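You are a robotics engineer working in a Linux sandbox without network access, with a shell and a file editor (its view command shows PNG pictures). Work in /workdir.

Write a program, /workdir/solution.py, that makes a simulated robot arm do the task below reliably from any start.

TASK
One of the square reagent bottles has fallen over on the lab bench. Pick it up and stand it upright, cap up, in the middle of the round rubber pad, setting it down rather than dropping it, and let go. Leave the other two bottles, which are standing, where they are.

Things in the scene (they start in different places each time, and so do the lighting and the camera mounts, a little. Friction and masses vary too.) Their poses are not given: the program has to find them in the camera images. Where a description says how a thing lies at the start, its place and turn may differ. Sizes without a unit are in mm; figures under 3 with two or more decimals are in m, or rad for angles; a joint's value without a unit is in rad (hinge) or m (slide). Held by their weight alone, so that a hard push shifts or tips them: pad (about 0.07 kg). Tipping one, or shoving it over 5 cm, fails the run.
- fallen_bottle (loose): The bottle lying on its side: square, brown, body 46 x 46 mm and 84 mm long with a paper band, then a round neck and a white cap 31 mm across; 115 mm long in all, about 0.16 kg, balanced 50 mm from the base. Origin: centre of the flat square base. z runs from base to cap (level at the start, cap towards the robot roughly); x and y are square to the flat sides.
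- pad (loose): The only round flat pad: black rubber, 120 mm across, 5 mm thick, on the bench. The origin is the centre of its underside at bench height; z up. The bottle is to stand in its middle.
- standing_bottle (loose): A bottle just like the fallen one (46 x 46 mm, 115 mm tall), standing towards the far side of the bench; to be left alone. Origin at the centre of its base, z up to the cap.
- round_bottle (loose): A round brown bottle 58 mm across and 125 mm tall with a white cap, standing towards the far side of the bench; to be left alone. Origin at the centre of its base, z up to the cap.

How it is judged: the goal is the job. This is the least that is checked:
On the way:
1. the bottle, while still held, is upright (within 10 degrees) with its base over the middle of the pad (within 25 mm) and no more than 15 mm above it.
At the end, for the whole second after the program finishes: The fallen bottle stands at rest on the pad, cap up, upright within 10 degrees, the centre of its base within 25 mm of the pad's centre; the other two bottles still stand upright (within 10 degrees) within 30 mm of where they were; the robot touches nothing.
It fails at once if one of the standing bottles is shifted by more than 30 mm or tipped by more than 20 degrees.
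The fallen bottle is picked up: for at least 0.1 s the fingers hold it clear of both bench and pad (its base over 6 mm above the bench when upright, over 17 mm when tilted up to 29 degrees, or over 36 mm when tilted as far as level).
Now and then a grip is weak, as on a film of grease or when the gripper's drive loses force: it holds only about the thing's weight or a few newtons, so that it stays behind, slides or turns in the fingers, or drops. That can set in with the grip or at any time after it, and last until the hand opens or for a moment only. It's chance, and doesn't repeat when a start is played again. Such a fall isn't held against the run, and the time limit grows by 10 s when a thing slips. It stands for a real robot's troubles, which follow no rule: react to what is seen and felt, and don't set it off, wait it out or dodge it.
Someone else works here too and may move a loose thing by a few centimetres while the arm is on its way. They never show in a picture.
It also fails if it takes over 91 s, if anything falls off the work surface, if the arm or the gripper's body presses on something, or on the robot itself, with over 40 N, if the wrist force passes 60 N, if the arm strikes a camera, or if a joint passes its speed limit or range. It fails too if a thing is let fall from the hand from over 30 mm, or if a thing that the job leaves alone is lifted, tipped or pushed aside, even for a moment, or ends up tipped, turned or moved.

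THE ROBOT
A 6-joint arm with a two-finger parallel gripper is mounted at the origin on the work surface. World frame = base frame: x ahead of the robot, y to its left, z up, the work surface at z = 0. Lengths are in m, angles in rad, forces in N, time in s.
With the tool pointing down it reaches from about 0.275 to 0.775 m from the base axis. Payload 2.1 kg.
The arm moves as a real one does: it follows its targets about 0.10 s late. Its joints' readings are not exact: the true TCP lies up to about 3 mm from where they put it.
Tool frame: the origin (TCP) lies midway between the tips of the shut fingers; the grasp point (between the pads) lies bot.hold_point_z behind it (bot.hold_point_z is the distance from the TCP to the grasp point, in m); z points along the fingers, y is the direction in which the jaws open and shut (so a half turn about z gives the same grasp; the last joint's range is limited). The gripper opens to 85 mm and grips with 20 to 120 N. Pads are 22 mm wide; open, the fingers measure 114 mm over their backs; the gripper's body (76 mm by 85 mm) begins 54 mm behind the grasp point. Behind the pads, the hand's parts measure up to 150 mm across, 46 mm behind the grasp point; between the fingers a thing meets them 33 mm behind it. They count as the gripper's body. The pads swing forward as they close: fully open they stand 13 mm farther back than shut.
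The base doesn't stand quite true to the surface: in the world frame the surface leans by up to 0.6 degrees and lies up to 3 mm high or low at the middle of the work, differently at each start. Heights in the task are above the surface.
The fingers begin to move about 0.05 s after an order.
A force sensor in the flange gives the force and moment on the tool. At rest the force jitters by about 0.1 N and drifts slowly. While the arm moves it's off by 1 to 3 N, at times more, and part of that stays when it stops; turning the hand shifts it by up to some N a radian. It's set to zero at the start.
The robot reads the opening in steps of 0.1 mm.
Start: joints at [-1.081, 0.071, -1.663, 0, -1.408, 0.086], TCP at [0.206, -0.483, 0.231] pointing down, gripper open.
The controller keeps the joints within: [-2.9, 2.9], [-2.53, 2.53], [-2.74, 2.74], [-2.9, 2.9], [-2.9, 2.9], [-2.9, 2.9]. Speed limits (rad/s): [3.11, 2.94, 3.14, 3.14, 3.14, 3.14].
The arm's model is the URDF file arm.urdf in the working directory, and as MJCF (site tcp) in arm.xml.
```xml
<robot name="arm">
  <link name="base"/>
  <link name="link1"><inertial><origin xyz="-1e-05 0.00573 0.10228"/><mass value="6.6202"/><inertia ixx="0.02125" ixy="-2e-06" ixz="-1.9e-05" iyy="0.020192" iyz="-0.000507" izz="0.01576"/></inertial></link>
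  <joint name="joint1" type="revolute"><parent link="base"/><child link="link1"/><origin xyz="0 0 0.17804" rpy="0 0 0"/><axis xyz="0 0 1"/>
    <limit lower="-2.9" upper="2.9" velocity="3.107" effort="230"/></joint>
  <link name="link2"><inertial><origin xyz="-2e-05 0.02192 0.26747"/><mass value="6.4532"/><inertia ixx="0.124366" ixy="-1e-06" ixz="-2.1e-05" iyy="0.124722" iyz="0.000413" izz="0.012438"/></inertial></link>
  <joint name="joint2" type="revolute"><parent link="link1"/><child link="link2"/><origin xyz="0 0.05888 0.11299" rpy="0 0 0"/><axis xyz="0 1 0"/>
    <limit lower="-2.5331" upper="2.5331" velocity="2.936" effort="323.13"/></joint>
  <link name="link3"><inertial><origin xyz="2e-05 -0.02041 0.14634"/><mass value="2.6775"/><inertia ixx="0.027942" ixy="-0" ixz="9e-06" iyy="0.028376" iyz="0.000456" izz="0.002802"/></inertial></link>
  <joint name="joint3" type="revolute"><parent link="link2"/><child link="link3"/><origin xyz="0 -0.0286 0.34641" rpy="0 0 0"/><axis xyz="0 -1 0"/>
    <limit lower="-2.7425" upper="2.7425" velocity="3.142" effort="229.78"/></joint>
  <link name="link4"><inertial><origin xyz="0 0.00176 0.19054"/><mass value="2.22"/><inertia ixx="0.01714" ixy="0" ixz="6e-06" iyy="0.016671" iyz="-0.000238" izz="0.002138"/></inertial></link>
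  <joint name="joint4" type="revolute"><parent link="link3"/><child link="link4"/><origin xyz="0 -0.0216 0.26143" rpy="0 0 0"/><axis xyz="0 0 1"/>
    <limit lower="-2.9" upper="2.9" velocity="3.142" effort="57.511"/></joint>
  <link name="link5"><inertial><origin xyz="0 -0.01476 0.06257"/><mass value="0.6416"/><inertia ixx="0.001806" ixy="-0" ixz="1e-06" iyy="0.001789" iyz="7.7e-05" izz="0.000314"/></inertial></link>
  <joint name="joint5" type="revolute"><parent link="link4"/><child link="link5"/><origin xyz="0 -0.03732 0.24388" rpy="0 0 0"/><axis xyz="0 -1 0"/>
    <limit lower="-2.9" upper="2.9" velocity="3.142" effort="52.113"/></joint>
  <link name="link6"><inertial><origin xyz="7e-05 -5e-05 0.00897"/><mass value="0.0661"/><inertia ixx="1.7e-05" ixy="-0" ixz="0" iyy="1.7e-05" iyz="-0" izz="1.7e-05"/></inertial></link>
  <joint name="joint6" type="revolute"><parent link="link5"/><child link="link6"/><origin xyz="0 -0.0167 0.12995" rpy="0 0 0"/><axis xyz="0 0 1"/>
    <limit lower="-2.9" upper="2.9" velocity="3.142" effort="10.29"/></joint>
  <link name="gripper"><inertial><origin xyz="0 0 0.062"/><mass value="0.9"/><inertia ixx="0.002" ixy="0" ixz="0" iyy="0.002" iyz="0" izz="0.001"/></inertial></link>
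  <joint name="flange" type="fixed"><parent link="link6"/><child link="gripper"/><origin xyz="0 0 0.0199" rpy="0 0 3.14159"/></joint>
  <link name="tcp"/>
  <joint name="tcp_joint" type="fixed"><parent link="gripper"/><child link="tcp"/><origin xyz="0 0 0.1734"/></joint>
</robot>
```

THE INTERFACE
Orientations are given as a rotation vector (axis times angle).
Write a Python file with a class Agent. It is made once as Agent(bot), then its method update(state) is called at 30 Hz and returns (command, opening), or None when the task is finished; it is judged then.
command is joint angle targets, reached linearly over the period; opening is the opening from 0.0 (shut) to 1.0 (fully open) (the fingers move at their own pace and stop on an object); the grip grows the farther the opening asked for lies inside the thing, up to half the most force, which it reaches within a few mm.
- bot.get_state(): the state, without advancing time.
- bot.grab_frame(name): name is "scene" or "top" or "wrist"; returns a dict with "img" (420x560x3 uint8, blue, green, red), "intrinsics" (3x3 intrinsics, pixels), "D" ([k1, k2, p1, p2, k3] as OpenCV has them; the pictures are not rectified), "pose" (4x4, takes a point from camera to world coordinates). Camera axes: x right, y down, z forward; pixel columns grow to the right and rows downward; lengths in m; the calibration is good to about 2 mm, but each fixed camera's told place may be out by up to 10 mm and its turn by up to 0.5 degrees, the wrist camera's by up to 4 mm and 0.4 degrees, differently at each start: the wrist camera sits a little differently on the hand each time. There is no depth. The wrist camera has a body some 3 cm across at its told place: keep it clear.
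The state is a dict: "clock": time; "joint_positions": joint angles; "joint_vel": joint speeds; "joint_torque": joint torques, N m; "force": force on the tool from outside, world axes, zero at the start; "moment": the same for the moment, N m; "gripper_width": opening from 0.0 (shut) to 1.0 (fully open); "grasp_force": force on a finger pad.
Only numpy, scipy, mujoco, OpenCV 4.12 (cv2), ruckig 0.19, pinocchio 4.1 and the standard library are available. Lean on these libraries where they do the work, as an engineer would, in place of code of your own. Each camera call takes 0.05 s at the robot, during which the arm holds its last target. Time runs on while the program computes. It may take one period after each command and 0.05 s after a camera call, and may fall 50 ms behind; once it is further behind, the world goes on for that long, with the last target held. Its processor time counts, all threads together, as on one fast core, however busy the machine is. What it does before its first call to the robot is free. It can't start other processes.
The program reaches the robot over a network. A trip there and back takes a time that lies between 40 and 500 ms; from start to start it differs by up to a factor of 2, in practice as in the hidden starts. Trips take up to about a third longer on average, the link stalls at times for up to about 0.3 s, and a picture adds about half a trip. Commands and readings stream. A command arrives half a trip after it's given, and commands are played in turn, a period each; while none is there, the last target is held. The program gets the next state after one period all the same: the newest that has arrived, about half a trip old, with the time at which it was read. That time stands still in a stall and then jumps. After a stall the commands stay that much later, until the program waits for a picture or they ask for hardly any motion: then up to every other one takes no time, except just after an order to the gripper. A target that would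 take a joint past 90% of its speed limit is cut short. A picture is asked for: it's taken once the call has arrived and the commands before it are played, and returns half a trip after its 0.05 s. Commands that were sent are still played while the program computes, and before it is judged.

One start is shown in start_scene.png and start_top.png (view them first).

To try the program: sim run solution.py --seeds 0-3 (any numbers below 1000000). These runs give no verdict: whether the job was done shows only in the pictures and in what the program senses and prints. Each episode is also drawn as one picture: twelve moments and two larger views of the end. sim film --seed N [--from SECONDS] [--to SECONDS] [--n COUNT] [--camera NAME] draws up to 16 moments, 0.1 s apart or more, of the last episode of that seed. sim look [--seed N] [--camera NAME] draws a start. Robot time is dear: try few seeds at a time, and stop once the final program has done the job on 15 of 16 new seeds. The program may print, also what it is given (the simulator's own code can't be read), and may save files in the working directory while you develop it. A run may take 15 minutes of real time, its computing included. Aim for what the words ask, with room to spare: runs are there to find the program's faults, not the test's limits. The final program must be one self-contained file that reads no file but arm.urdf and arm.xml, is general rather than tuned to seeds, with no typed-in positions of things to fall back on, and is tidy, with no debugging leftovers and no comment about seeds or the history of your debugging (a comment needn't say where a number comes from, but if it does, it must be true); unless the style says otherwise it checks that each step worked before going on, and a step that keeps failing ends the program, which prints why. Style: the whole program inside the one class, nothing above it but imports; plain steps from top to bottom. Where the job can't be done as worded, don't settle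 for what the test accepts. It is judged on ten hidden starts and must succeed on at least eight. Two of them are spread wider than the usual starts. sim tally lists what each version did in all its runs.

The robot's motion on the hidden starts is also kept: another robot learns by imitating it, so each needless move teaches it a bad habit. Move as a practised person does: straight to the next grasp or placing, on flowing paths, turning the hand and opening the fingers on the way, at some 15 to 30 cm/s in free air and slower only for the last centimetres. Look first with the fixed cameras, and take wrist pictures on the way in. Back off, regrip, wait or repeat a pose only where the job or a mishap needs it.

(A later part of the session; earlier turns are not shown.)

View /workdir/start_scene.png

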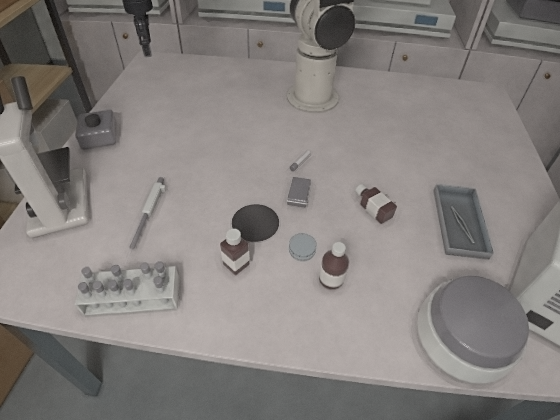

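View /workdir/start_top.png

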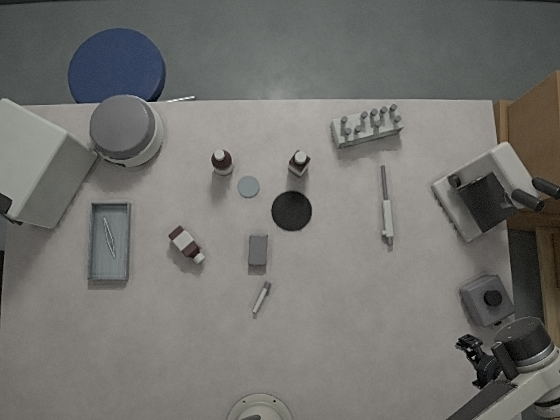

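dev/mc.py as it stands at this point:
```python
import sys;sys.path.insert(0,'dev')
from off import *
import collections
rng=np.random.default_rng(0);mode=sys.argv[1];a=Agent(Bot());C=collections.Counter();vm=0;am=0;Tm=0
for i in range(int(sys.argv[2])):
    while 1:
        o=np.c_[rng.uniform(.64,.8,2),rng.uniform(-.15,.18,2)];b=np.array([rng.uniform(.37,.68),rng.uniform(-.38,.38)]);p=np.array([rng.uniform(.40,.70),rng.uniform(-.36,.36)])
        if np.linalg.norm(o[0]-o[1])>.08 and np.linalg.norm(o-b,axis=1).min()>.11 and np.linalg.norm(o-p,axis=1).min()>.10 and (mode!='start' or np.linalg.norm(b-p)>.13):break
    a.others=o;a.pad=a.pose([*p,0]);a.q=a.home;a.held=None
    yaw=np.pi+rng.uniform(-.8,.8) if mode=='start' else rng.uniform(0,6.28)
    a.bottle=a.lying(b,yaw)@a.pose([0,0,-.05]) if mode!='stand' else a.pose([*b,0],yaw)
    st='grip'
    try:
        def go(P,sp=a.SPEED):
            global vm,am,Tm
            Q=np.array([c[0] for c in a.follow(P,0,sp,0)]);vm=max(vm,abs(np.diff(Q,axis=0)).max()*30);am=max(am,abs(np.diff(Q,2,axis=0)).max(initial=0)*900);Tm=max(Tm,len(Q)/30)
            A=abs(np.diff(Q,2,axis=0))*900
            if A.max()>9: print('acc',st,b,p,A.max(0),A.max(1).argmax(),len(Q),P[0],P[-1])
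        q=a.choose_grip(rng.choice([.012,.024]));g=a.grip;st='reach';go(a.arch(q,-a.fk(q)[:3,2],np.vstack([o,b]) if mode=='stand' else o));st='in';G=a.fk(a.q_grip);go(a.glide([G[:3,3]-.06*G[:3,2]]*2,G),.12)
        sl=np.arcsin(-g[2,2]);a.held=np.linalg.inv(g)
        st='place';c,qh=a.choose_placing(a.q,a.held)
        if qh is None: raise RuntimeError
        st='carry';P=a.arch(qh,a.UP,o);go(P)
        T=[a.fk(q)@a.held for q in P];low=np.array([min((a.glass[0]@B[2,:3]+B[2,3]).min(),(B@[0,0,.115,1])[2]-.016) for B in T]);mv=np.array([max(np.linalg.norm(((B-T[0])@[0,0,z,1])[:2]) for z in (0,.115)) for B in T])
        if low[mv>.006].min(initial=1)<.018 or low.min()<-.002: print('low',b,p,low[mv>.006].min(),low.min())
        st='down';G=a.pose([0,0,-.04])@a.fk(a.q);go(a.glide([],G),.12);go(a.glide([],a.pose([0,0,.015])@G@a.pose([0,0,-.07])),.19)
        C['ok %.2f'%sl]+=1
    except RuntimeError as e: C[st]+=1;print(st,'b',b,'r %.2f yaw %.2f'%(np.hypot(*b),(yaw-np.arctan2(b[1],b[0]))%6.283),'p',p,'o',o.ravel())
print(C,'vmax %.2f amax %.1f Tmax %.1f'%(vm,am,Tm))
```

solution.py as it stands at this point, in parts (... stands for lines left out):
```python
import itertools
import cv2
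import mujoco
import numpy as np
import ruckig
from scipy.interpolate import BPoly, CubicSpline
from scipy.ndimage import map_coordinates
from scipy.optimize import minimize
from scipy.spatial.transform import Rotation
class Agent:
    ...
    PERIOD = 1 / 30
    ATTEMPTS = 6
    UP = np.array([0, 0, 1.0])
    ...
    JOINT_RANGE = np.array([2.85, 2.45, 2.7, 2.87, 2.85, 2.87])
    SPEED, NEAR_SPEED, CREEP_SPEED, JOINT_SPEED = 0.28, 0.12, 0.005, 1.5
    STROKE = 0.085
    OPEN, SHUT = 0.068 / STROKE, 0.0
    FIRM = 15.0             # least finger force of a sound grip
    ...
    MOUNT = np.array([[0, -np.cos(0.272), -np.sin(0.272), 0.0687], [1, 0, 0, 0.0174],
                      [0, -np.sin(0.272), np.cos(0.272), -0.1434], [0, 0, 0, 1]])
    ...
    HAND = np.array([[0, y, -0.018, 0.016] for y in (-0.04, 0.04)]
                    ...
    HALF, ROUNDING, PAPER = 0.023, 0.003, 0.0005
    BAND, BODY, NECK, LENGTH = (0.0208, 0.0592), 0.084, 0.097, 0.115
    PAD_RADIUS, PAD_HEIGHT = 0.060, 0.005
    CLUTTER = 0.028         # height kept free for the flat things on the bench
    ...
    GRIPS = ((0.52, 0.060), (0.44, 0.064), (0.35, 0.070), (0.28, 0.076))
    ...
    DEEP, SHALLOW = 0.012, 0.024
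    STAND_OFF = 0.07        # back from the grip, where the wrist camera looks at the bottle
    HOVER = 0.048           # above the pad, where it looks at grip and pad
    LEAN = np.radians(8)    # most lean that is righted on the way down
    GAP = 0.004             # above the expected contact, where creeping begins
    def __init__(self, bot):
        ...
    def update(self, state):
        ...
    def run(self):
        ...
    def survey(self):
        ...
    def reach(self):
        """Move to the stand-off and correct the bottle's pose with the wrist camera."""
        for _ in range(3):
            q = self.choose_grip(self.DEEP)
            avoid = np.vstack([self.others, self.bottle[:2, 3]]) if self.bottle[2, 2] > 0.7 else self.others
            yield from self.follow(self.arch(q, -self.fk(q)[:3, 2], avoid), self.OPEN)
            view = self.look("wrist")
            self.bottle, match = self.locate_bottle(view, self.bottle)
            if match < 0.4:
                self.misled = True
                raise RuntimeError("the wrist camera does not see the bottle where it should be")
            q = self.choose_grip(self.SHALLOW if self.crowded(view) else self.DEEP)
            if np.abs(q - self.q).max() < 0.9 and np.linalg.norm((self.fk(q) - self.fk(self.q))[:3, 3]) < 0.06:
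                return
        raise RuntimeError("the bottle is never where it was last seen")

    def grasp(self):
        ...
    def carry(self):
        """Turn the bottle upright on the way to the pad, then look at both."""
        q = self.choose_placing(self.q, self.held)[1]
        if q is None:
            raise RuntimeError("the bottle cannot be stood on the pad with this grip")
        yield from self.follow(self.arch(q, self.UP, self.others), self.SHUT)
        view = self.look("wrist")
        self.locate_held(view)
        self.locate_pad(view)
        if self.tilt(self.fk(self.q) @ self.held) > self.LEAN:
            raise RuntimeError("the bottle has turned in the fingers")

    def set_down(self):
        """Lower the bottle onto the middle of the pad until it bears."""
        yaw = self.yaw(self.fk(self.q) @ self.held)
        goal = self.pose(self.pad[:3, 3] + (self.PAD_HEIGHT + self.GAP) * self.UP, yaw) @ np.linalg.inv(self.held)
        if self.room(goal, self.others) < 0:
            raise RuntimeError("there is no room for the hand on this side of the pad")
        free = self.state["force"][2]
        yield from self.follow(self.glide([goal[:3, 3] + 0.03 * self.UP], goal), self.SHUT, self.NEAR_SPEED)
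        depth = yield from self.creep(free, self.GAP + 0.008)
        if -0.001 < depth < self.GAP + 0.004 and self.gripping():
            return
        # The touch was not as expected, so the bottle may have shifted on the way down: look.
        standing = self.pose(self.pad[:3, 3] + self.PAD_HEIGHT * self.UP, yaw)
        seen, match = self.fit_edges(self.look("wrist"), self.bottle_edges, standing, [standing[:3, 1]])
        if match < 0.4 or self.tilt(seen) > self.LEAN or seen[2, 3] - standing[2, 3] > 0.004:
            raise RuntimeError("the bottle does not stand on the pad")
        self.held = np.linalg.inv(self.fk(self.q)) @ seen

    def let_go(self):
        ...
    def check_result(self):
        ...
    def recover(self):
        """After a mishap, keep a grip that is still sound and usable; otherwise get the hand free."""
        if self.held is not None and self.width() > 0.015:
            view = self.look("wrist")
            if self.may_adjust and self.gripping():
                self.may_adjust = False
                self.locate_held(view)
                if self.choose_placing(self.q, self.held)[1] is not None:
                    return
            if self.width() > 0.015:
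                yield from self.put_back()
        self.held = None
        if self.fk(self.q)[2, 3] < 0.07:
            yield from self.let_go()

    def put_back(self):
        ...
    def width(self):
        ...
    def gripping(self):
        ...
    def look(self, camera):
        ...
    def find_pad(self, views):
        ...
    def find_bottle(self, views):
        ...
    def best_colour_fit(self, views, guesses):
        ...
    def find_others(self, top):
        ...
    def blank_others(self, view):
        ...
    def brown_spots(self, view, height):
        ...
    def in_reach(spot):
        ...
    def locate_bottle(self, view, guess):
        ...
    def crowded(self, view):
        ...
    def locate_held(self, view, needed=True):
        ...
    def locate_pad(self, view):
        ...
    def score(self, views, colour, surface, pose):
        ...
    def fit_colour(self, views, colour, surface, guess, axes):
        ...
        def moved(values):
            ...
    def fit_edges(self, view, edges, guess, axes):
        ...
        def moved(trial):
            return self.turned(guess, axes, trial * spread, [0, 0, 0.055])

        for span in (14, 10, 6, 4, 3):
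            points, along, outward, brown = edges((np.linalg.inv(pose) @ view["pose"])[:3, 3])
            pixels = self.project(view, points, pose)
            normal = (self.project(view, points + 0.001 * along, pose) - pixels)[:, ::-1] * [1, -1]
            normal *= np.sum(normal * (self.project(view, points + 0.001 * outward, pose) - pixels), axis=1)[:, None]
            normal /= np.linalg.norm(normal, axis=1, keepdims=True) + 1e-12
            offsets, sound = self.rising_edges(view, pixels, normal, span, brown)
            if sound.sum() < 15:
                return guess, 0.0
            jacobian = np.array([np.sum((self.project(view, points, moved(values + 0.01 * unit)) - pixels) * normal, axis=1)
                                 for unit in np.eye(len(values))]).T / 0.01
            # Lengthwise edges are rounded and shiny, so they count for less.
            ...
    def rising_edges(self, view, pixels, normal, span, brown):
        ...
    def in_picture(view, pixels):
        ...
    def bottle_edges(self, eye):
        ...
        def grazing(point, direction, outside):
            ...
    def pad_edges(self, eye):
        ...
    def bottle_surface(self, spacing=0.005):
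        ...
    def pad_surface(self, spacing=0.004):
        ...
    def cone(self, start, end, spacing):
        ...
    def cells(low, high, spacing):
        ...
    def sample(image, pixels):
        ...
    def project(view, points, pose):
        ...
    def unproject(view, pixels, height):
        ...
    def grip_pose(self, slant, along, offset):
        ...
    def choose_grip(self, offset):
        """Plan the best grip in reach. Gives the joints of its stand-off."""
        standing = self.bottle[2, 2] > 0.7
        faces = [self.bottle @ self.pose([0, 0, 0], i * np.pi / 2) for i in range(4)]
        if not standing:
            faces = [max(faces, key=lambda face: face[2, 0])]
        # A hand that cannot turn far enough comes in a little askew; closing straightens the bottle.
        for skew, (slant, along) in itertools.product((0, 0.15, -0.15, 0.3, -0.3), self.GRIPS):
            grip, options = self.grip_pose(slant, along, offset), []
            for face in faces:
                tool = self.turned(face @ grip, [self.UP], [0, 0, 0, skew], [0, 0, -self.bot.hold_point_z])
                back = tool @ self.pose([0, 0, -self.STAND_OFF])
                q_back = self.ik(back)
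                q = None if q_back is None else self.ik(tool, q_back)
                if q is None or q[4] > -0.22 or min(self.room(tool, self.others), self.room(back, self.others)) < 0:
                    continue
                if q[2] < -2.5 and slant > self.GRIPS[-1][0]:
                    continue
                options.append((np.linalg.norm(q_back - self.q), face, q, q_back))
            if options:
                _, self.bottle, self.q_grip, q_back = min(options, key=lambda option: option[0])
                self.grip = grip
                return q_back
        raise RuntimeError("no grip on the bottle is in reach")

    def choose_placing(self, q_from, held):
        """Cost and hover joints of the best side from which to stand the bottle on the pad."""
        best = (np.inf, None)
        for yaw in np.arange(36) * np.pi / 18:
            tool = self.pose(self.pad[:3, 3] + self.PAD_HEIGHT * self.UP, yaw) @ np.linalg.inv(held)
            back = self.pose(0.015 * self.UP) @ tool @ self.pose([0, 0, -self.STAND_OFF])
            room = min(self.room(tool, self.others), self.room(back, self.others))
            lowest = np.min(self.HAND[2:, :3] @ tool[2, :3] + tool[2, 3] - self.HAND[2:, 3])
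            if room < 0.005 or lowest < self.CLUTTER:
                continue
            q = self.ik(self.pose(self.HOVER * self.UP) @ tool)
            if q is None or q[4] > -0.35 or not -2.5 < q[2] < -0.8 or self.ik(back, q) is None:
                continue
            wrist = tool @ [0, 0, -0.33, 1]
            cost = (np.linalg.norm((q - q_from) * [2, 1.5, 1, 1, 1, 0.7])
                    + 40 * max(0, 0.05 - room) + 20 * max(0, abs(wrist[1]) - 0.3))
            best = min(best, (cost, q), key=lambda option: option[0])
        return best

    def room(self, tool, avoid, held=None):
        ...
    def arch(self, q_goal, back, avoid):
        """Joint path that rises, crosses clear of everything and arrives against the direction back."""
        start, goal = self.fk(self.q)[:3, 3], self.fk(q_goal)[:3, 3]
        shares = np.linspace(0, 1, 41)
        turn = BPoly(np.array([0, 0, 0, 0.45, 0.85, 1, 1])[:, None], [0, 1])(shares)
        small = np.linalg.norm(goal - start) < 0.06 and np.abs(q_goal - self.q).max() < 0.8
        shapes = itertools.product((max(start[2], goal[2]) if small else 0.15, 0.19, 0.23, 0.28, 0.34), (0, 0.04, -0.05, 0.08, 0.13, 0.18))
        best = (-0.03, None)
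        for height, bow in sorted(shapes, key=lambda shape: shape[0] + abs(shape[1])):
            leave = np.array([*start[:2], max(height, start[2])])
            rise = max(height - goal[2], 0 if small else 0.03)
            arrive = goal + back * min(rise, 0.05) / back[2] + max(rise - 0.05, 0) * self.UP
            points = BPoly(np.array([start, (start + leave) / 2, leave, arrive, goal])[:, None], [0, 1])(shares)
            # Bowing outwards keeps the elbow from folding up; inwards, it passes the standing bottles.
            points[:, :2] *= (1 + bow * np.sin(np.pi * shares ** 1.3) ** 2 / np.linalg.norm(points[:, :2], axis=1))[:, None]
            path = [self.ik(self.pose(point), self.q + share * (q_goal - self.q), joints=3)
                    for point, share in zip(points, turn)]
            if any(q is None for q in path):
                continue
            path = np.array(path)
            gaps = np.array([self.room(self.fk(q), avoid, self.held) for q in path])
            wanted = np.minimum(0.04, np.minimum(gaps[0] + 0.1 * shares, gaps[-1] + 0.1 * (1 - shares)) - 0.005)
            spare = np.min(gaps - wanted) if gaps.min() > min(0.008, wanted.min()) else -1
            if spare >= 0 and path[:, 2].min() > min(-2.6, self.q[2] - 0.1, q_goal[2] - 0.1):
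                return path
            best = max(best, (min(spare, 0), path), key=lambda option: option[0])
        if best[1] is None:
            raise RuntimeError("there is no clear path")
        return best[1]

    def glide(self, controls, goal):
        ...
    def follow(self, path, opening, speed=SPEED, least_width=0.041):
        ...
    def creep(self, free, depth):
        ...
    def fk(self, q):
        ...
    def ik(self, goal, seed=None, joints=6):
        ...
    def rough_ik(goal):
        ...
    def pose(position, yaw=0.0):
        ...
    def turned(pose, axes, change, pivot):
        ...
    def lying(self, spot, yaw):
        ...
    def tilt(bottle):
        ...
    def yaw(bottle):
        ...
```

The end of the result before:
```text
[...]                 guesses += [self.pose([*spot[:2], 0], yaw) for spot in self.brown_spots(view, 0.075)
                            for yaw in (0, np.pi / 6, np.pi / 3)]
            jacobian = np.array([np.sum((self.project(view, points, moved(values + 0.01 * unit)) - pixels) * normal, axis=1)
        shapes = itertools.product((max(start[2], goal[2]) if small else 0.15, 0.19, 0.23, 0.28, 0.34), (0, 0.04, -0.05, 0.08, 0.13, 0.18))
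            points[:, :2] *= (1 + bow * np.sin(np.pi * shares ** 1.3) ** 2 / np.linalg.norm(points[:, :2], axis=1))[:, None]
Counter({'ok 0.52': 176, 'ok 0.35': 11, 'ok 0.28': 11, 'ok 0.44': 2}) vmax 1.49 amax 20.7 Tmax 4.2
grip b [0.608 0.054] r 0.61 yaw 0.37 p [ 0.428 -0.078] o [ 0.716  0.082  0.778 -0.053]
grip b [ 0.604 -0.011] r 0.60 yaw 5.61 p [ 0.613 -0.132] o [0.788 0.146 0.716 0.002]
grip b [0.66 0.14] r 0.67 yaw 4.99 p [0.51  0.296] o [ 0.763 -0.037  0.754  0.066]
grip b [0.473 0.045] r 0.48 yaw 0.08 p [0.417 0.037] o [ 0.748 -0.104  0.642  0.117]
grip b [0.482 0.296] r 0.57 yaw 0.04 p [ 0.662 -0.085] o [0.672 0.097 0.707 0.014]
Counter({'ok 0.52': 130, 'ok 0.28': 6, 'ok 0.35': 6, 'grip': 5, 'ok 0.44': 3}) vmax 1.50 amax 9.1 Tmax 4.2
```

```bash
cd /workdir; python3 - <<'E'
s=open('solution.py').read()
def rep(a,b):
    global s
    assert s.count(a)==1,a
    s=s.replace(a,b)
rep("(0, 0.15, -0.15, 0.3, -0.3)","(0, 0.15, -0.15, 0.3, -0.3, 0.4, -0.4)")
rep('''            jacobian = np.array([np.sum((self.project(view, points, moved(values + 0.01 * unit)) - pixels) * normal, axis=1)
                                 for unit in np.eye(len(values))]).T / 0.01
''','''            nudged = np.array([self.project(view, points, moved(values + 0.01 * unit)) for unit in np.eye(len(values))])
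            jacobian = np.sum((nudged - pixels) * normal, axis=2).T / 0.01
''')
rep('''        shapes = itertools.product((max(start[2], goal[2]) if small else 0.15, 0.19, 0.23, 0.28, 0.34), (0, 0.04, -0.05, 0.08, 0.13, 0.18))
''','''        heights = (max(start[2], goal[2]) if small else 0.15, 0.19, 0.23, 0.28, 0.34)
        shapes = itertools.product(heights, (0, 0.04, -0.05, 0.08, 0.13, 0.18))
''')
rep('''            points[:, :2] *= (1 + bow * np.sin(np.pi * shares ** 1.3) ** 2 / np.linalg.norm(points[:, :2], axis=1))[:, None]
''','''            outward = points[:, :2] / np.linalg.norm(points[:, :2], axis=1, keepdims=True)
            points[:, :2] += bow * np.sin(np.pi * shares[:, None] ** 1.3) ** 2 * outward
''')
rep('''"""Cost and hover joints of the best side from which to stand the bottle on the pad."""''','''"""Hover joints of the best side from which to stand the held bottle on the pad, or None."""''')
rep("def choose_placing(self, q_from, held):","def choose_placing(self):")
rep("yaw) @ np.linalg.inv(held)","yaw) @ np.linalg.inv(self.held)")
rep("(q - q_from)","(q - self.q)")
rep('''            best = min(best, (cost, q), key=lambda option: option[0])
        return best
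''','''            best = min(best, (cost, q), key=lambda option: option[0])
        return best[1]
''')
s=s.replace("self.choose_placing(self.q, self.held)[1]","self.choose_placing()")
open('solution.py','w').write(s)
s=open('dev/mc.py').read().replace("c,qh=a.choose_placing(a.q,a.held)","qh=a.choose_placing()");open('dev/mc.py','w').write(s)
E
python3 dev/mc.py any 150 | grep -v ^acc | tail; sed -n 300,700p solution.py | sed -n '/def locate_bottle/,/def score/p'; sim run solution.py --seeds 122; sim run solution.py --seeds 104
```

```text
grip b [0.608 0.054] r 0.61 yaw 0.37 p [ 0.428 -0.078] o [ 0.716  0.082  0.778 -0.053]
grip b [ 0.604 -0.011] r 0.60 yaw 5.61 p [ 0.613 -0.132] o [0.788 0.146 0.716 0.002]
grip b [0.66 0.14] r 0.67 yaw 4.99 p [0.51  0.296] o [ 0.763 -0.037  0.754  0.066]
Counter({'ok 0.52': 130, 'ok 0.35': 8, 'ok 0.28': 6, 'ok 0.44': 3, 'grip': 3}) vmax 1.50 amax 9.1 Tmax 4.2
    def locate_bottle(self, view, guess):
        """The pose and match of the bottle on the bench, allowing for its having been moved."""
        middle, shifts = [0, 0, 0.045], np.arange(-0.06, 0.061, 0.012)
        best = (guess, 0)
        for turns in ((0,), np.arange(1, 12) * np.pi / 6):
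            guesses = [self.turned(guess, [self.UP], [x, y, 0, turn], middle)
                       for x in shifts for y in shifts for turn in turns]
            rough, _ = self.best_colour_fit([view], guesses)
            # It is taken to be level unless that matches poorly, as when it has dropped onto something.
            for axes in ([self.UP], [self.UP, rough[:3, 1]]):
                best = max(best, self.fit_edges(view, self.bottle_edges, rough, axes), key=lambda fit: fit[1])
                if best[1] > 0.5:
                    return best
        return best

    def crowded(self, view):
        """Whether anything but plain bench shows where the fingertips go down beside a lying bottle."""
        if self.bottle[2, 2] > 0.7:
            return False
        strips = np.array([[0, side * y, z] for side in (-1, 1) for y in np.arange(0.034, 0.052, 0.001)
                           for z in np.arange(0.03, 0.082, 0.002)])
        fingertips = self.project(view, np.array([[0.012, 0, 0]]), view["pose"] @ np.linalg.inv(self.MOUNT))
        pixels = self.project(view, strips, self.bottle)
        pixels = pixels[pixels[:, 1] < fingertips[0, 1]]
        slope = np.hypot(*np.gradient(view["bright"]))
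        return (len(pixels) < 0.6 * len(strips) or np.percentile(self.sample(slope, pixels), 98) > 0.035
                or np.percentile(self.sample(view["bright"], pixels), 5) < 0.62)

    def locate_held(self, view, needed=True):
        """Measure how the bottle sits in the hand. It can only slide and turn between the pads."""
        tool = view["pose"] @ np.linalg.inv(self.MOUNT)
        expected, jaw_axis = tool @ self.held, [tool[:3, 1]]
        best = self.fit_edges(view, self.bottle_edges, expected, jaw_axis)
        change = np.linalg.inv(expected) @ best[0]
        if best[1] < 0.5 or np.hypot(change[0, 3], change[2, 3]) > 0.005 or self.tilt(change) > 0.06:
            guesses = [tool @ np.linalg.inv(self.grip_pose(slant, along, offset))
                       for slant in np.arange(-1.0, 2.2, 0.17) for along in np.arange(0.03, 0.115, 0.007)
                       for offset in np.arange(-0.014, 0.043, 0.007)]
            guesses.sort(key=lambda guess: -self.score([view], "brown", self.glass, guess)[0])
            fits = [self.fit_edges(view, self.bottle_edges, guess, jaw_axis) for guess in guesses[:10]]
            fits = sorted(fits + [best], key=lambda fit: -fit[1])[:3]
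            fits = [self.fit_edges(view, self.bottle_edges, fit[0], jaw_axis) for fit in fits]
            best = max([best] + [fit for fit in fits if fit[1] > best[1] + 0.05], key=lambda fit: fit[1])
        if best[1] > 0.35:
            self.held = np.linalg.inv(tool) @ best[0]
        elif needed:
            self.may_adjust = False
            raise RuntimeError("the wrist camera cannot tell how the bottle is held")
        else:
            self.held = np.linalg.inv(tool) @ self.pose((tool @ [0, 0, -self.bot.hold_point_z, 1])[:3] - 0.1 * self.UP)

    def locate_pad(self, view):
        """Correct the pad's pose, allowing for its having been moved."""
        shifts = np.arange(-0.06, 0.061, 0.015)
        rough = max((self.pose([x, y, 0]) @ self.pad for x in shifts for y in shifts),
                    key=lambda guess: self.score([view], "black", self.rubber, guess)[0])
        rough, _ = self.fit_colour([view], "black", self.rubber, rough, [])
        pad, match = max((self.fit_edges(view, self.pad_edges, guess, []) for guess in (rough, self.pad)),
                         key=lambda fit: fit[1])
        if match < 0.3:
            self.pad = self.fit_colour([self.look("scene")], "black", self.rubber, self.pad, [])[0]
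            raise RuntimeError("the wrist camera does not see the pad where it should be")
        self.pad = pad

    # ------------------------------------------------------------------ fitting shapes to pictures

    def score(self, views, colour, surface, pose):
seed 122: ran (26.63 s, 0.97 s of it while the program computed)
  peaks (forces smoothed over 0.04 s; joint_speed as a share of its limit): {'wrist_N': 16.56, 'joint_speed': 0.45}; upsets: ['fallen_bottle was moved 25 mm at 4.3 s']
  printed:
    At 9.4 s: the bottle has slipped.
    Done: the bottle stands upright 1 mm from the pad's centre.
seed 122 drawn, picture: /workdir/pics/film_20_122.png
1 run
seed 104: ran (15.13 s, 0.18 s of it while the program computed)
  peaks (forces smoothed over 0.04 s; joint_speed as a share of its limit): {'wrist_N': 13.17, 'joint_speed': 0.34}
  printed:
    Done: the bottle stands upright 1 mm from the pad's centre.
seed 104 drawn, picture: /workdir/pics/film_21_104.png
1 run
```

View /workdir/pics/film_20_122.png

```bash
cd /workdir; sim film --seed 122 --from 6.6 --to 9.6 --n 16 --camera wrist; sim run solution.py --seeds 300-303
```

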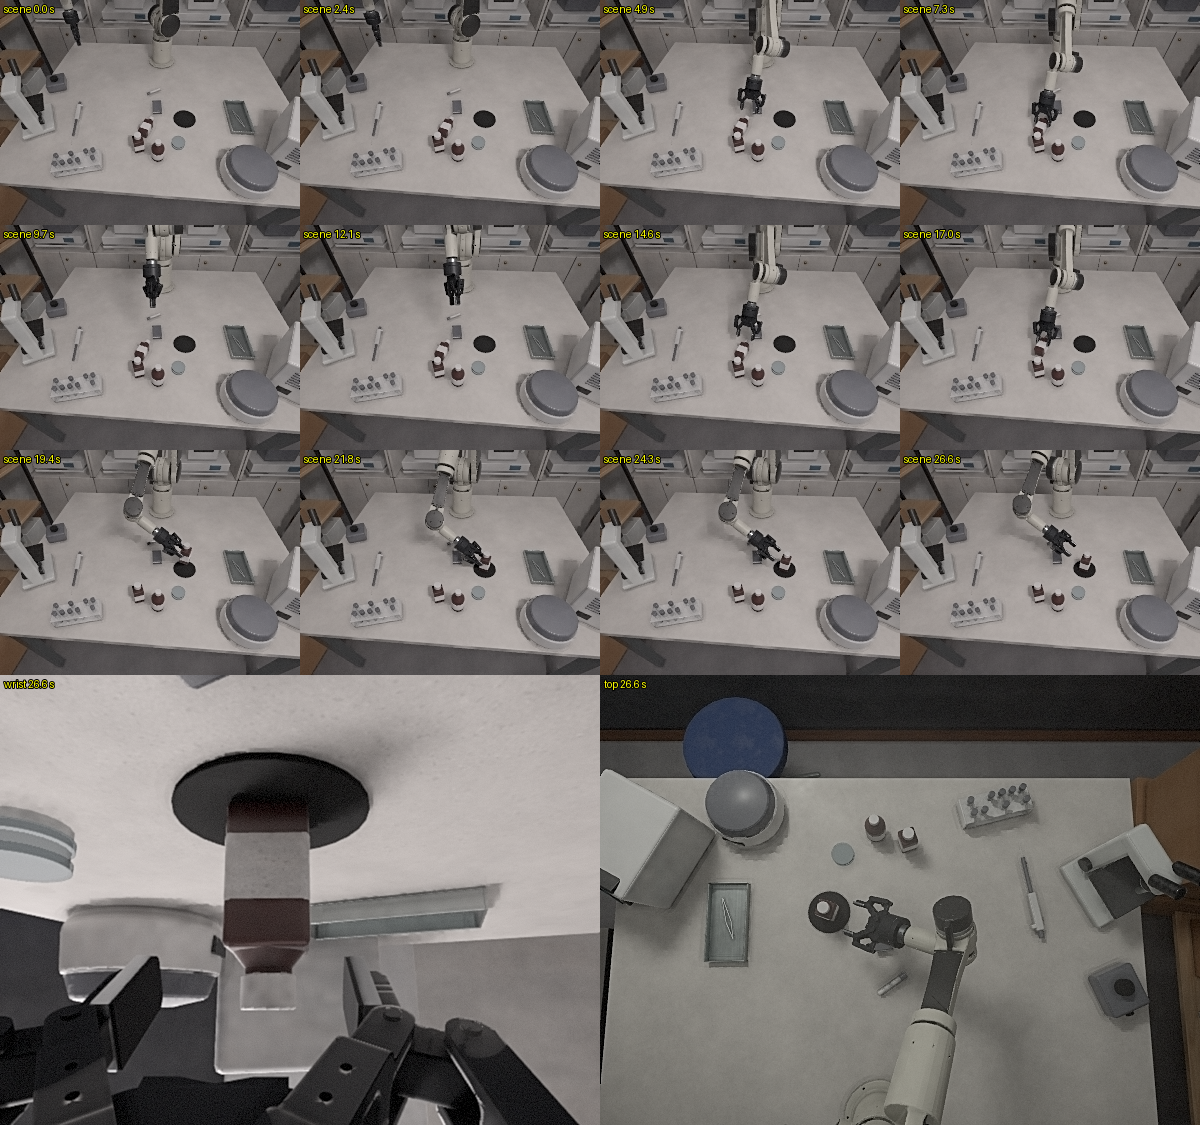

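```text
picture: /workdir/pics/part_4_122.png
seed 300: ran (17.91 s, 0.38 s of it while the program computed)
  peaks (forces smoothed over 0.04 s; joint_speed as a share of its limit): {'wrist_N': 12.1, 'joint_speed': 0.46}; upsets: ['fallen_bottle was moved 15 mm at 4.5 s']
  printed:
    Done: the bottle stands upright 1 mm from the pad's centre.
seed 301: ran (17.02 s, 0.51 s of it while the program computed)
  peaks (forces smoothed over 0.04 s; joint_speed as a share of its limit): {'wrist_N': 16.01, 'joint_speed': 0.42}; upsets: ['fallen_bottle was moved 23 mm at 4.1 s']
  printed:
    Done: the bottle stands upright 2 mm from the pad's centre.
seed 302: ran (17.17 s, 0.18 s of it while the program computed)
  peaks (forces smoothed over 0.04 s; joint_speed as a share of its limit): {'wrist_N': 13.11, 'joint_speed': 0.42}; upsets: ['fallen_bottle was moved 35 mm at 4.3 s']
  printed:
    Done: the bottle stands upright 2 mm from the pad's centre.
seed 303: ran (16.57 s, 0.19 s of it while the program computed)
  peaks (forces smoothed over 0.04 s; joint_speed as a share of its limit): {'wrist_N': 12.27, 'joint_speed': 0.38}
  printed:
    Done: the bottle stands upright 1 mm from the pad's centre.
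seed 300 drawn, picture: /workdir/pics/film_25_300.png
seed 301 drawn, picture: /workdir/pics/film_25_301.png
seed 302 drawn, picture: /workdir/pics/film_25_302.png
seed 303 drawn, picture: /workdir/pics/film_25_303.png
4 run
```

View /workdir/pics/part_4_122.png

```bash
cd /workdir; sim run solution.py --seeds 304-309 | grep -v drawn
```

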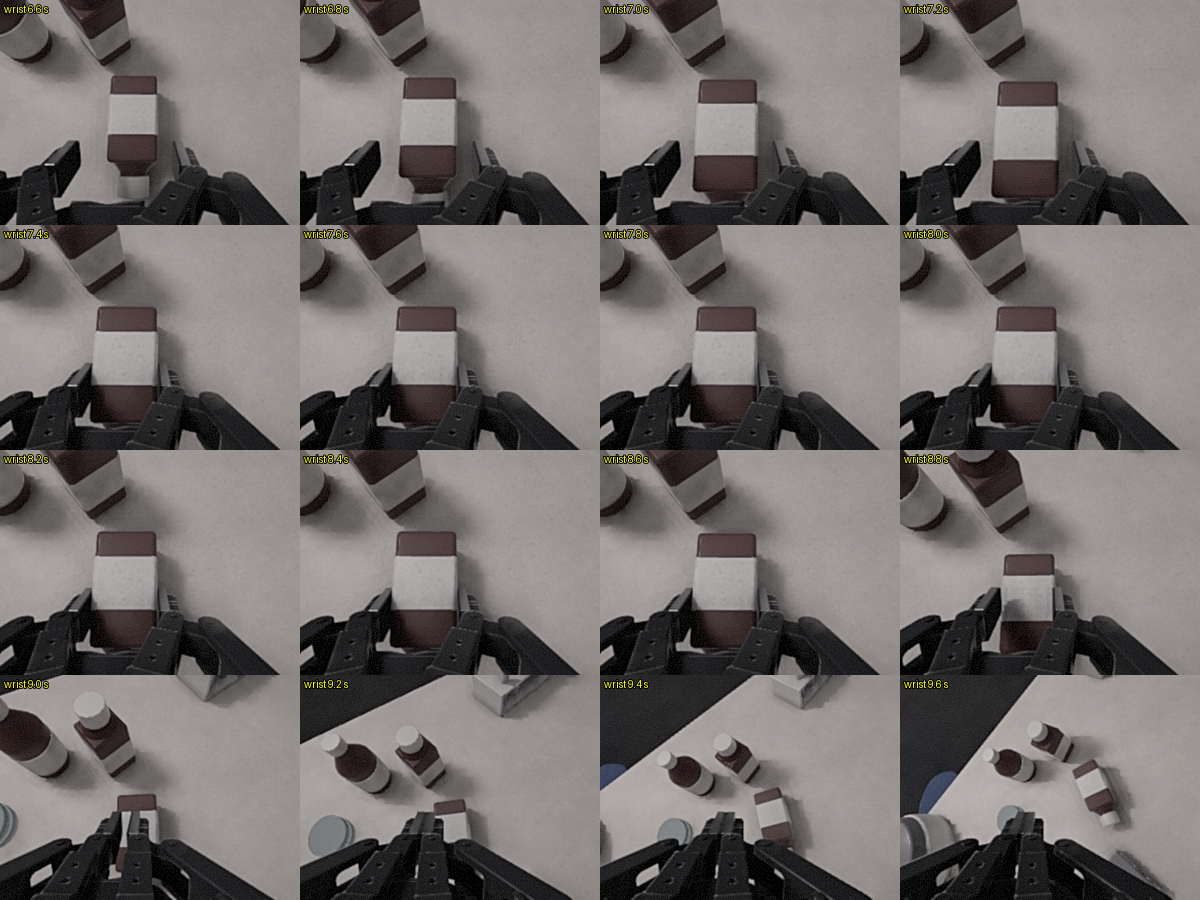

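```text
seed 304: ran (15.91 s, 0.18 s of it while the program computed)
  peaks (forces smoothed over 0.04 s; joint_speed as a share of its limit): {'wrist_N': 16.22, 'joint_speed': 0.39}
  printed:
    Done: the bottle stands upright 2 mm from the pad's centre.
seed 305: ran (17.9 s, 0.62 s of it while the program computed)
  peaks (forces smoothed over 0.04 s; joint_speed as a share of its limit): {'wrist_N': 18.98, 'joint_speed': 0.35}; upsets: ['fallen_bottle was moved 32 mm at 4.6 s']
  printed:
    Done: the bottle stands upright 2 mm from the pad's centre.
seed 306: ran (16.97 s, 0.28 s of it while the program computed)
  peaks (forces smoothed over 0.04 s; joint_speed as a share of its limit): {'wrist_N': 15.17, 'joint_speed': 0.46}; upsets: ['fallen_bottle was moved 31 mm at 3.8 s']
  printed:
    Done: the bottle stands upright 1 mm from the pad's centre.
seed 307: ran (16.34 s, 0.18 s of it while the program computed)
  peaks (forces smoothed over 0.04 s; joint_speed as a share of its limit): {'wrist_N': 11.17, 'joint_speed': 0.44}
  printed:
    Done: the bottle stands upright 1 mm from the pad's centre.
seed 308: ran (17.22 s, 0.47 s of it while the program computed)
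  peaks (forces smoothed over 0.04 s; joint_speed as a share of its limit): {'wrist_N': 15.85, 'joint_speed': 0.33}; upsets: ['fallen_bottle was moved 21 mm at 4.7 s']
  printed:
    Done: the bottle stands upright 1 mm from the pad's centre.
seed 309: ran (15.68 s, 0.19 s of it while the program computed)
  peaks (forces smoothed over 0.04 s; joint_speed as a share of its limit): {'wrist_N': 16.23, 'joint_speed': 0.39}
  printed:
    Done: the bottle stands upright 2 mm from the pad's centre.
6 run
```

```bash
cd /workdir; sim run solution.py --seeds 122 | grep -v drawn; sim run solution.py --seeds 310-315 | grep -v drawn; python3 - <<'E'
import cv2,glob,numpy as np
ims=[]
for s in range(300,316):
    f=sorted(glob.glob(f'pics/film_*_{s}.png'))[-1];im=cv2.imread(f);w=cv2.resize(im[675:,:600][40:370,120:420],(200,220));t=im[675:,600:][90:310,130:400]
    x=np.hstack([w,t]);cv2.putText(x,str(s),(3,18),0,.6,(0,255,255),2);ims.append(x)
cv2.imwrite('dev/m.png',np.vstack([np.hstack(ims[r:r+4]) for r in range(0,16,4)]))
E
sim tally
```

View /workdir/dev/m.png

```text
seed 122: ran (18.28 s, 0.47 s of it while the program computed)
  peaks (forces smoothed over 0.04 s; joint_speed as a share of its limit): {'wrist_N': 17.42, 'joint_speed': 0.43}; upsets: ['fallen_bottle was moved 25 mm at 4.3 s']
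  printed:
    Done: the bottle stands upright 2 mm from the pad's centre.
1 run
seed 310: ran (16.69 s, 0.17 s of it while the program computed)
  peaks (forces smoothed over 0.04 s; joint_speed as a share of its limit): {'wrist_N': 14.22, 'joint_speed': 0.43}
  printed:
    Done: the bottle stands upright 1 mm from the pad's centre.
seed 311: ran (17.08 s, 0.48 s of it while the program computed)
  peaks (forces smoothed over 0.04 s; joint_speed as a share of its limit): {'wrist_N': 17.58, 'joint_speed': 0.46}
  printed:
    Done: the bottle stands upright 2 mm from the pad's centre.
seed 312: ran (22.62 s, 0.38 s of it while the program computed)
  peaks (forces smoothed over 0.04 s; joint_speed as a share of its limit): {'wrist_N': 16.76, 'joint_speed': 0.44}; upsets: ['fallen_bottle was moved 31 mm at 3.6 s']
  printed:
    At 7.8 s: the bottle has slipped.
    Done: the bottle stands upright 2 mm from the pad's centre.
seed 313: ran (15.52 s, 0.17 s of it while the program computed)
  peaks (forces smoothed over 0.04 s; joint_speed as a share of its limit): {'wrist_N': 11.76, 'joint_speed': 0.42}; upsets: ['fallen_bottle was moved 16 mm at 2.8 s']
  printed:
    Done: the bottle stands upright 1 mm from the pad's centre.
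seed 314: ran (17.03 s, 0.47 s of it while the program computed)
  peaks (forces smoothed over 0.04 s; joint_speed as a share of its limit): {'wrist_N': 14.5, 'joint_speed': 0.38}; upsets: ['fallen_bottle was moved 18 mm at 4.5 s']
  printed:
    Done: the bottle stands upright 1 mm from the pad's centre.
seed 315: ran (17.35 s, 0.47 s of it while the program computed)
  peaks (forces smoothed over 0.04 s; joint_speed as a share of its limit): {'wrist_N': 23.0, 'joint_speed': 0.43}
  printed:
    Done: the bottle stands upright 2 mm from the pad's centre.
6 run
version 1, dev/probe.py: 1 runs, on seeds 2; peak wrist force 0 N, highest fall 0 mm, largest shift of a thing to be left alone 0 mm
version 2, dev/logged.py: 1 runs, on seeds 2; peak wrist force 7 N, highest fall 0 mm, largest shift of a thing to be left alone 0 mm
version 3, dev/logged.py: 1 runs, on seeds 2; peak wrist force 19 N, highest fall 0 mm, largest shift of a thing to be left alone 0 mm
version 4, dev/logged.py: 3 runs, on seeds 6-8; peak wrist force 60 N, highest fall 0 mm, largest shift of a thing to be left alone 15 mm
version 5, dev/logged.py: 4 runs, on seeds 8-11; peak wrist force 29 N, highest fall 0 mm, largest shift of a thing to be left alone 0 mm
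version 6, dev/logged.py: 6 runs, on seeds 12-17; peak wrist force 28 N, highest fall 0 mm, largest shift of a thing to be left alone 0 mm
version 7, dev/stage_a.py: 1 runs, on seeds 3; peak wrist force 16 N, highest fall 0 mm, largest shift of a thing to be left alone 0 mm
version 8, dev/stage_b.py: 1 runs, on seeds 1; peak wrist force 15 N, highest fall 0 mm, largest shift of a thing to be left alone 0 mm
version 9, dev/stage_c.py: 1 runs, on seeds 5; peak wrist force 11 N, highest fall 0 mm, largest shift of a thing to be left alone 0 mm
version 10, solution.py as it stands: 19 runs, on seeds 104,122,300-315; peak wrist force 23 N, highest fall 0 mm, largest shift of a thing to be left alone 0 mm
```

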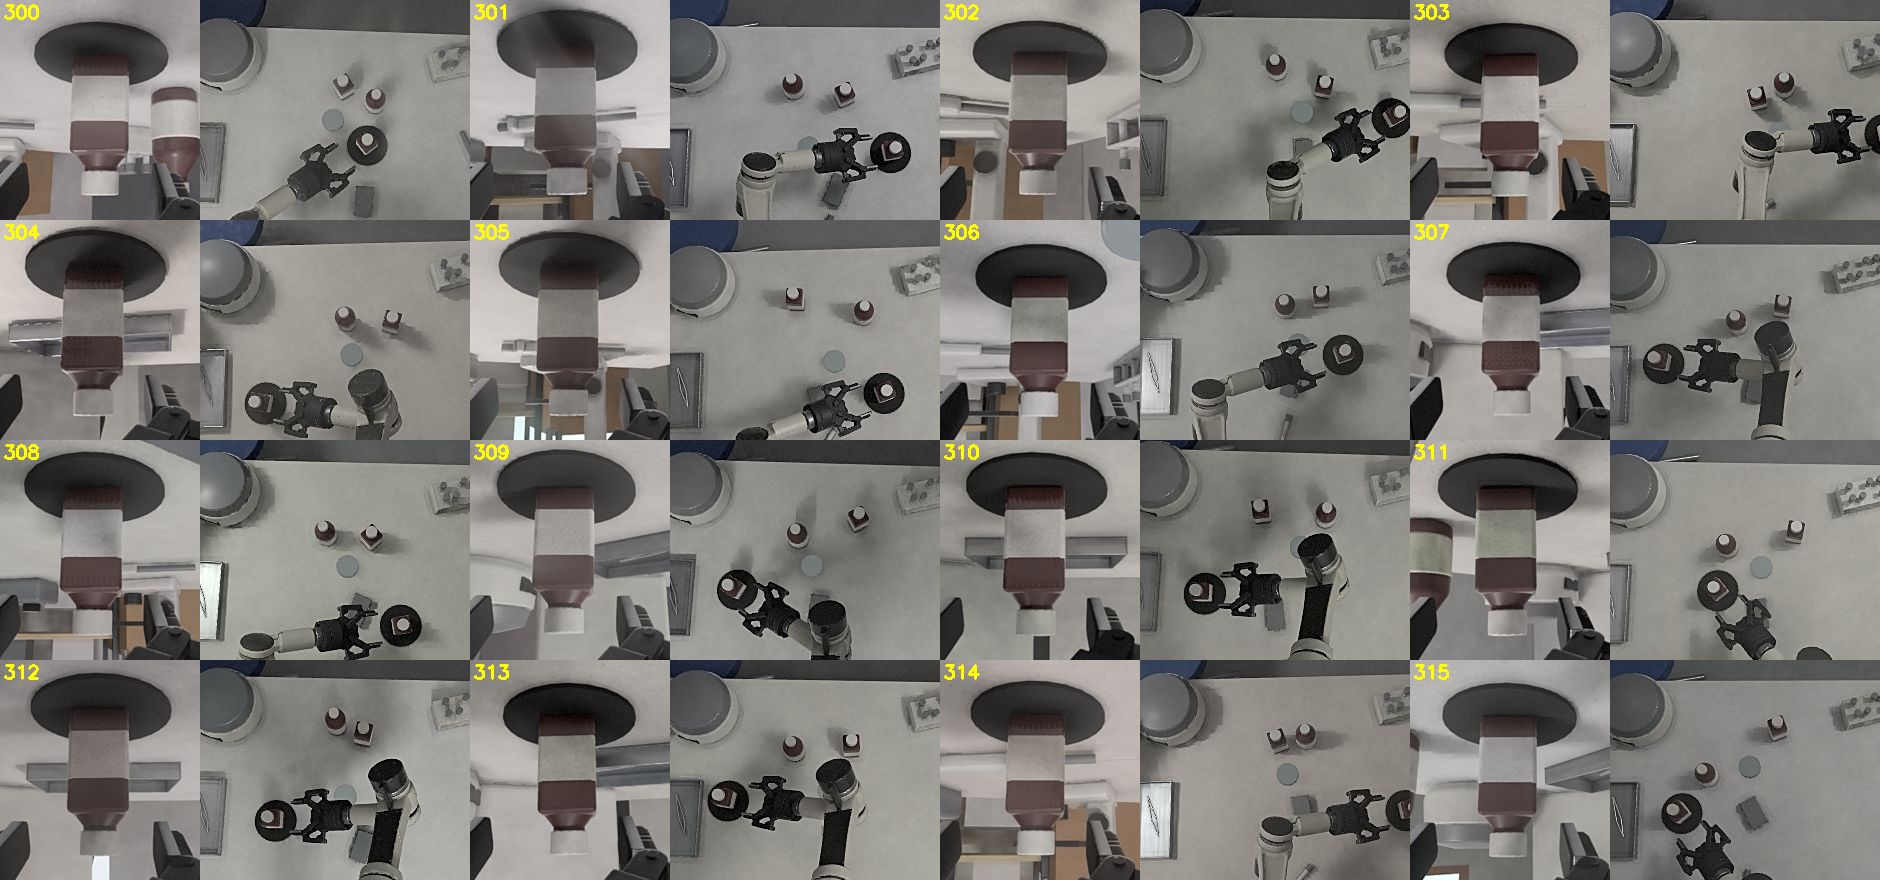

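```bash
cd /workdir; p=$(sim film --seed 312 --from 6.2 --to 8.4 --n 12 --camera wrist | awk '{print $2}'); cp $p dev/m.png; grep -n -i "seed\|debug\|pickle" solution.py; wc -l solution.py
```

View /workdir/dev/m.png

```text
740:    def ik(self, goal, seed=None, joints=6):
742:        q = self.rough_ik(goal) if seed is None else np.array(seed)
749:                if seed is None:
796 solution.py
```

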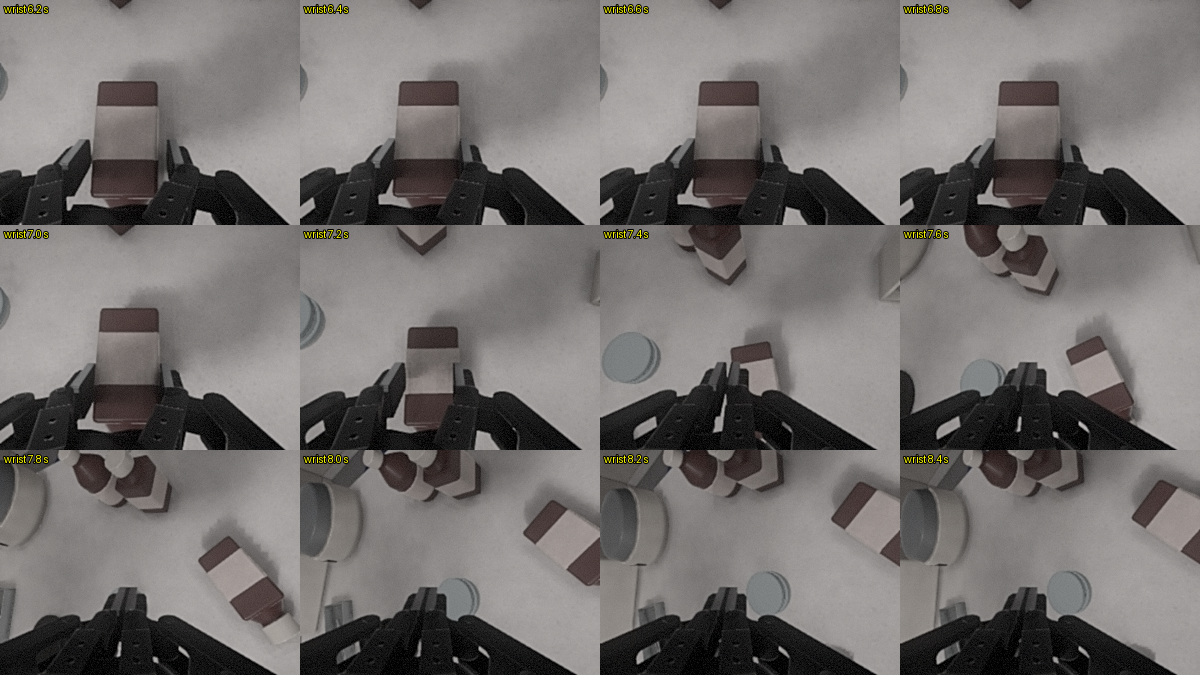

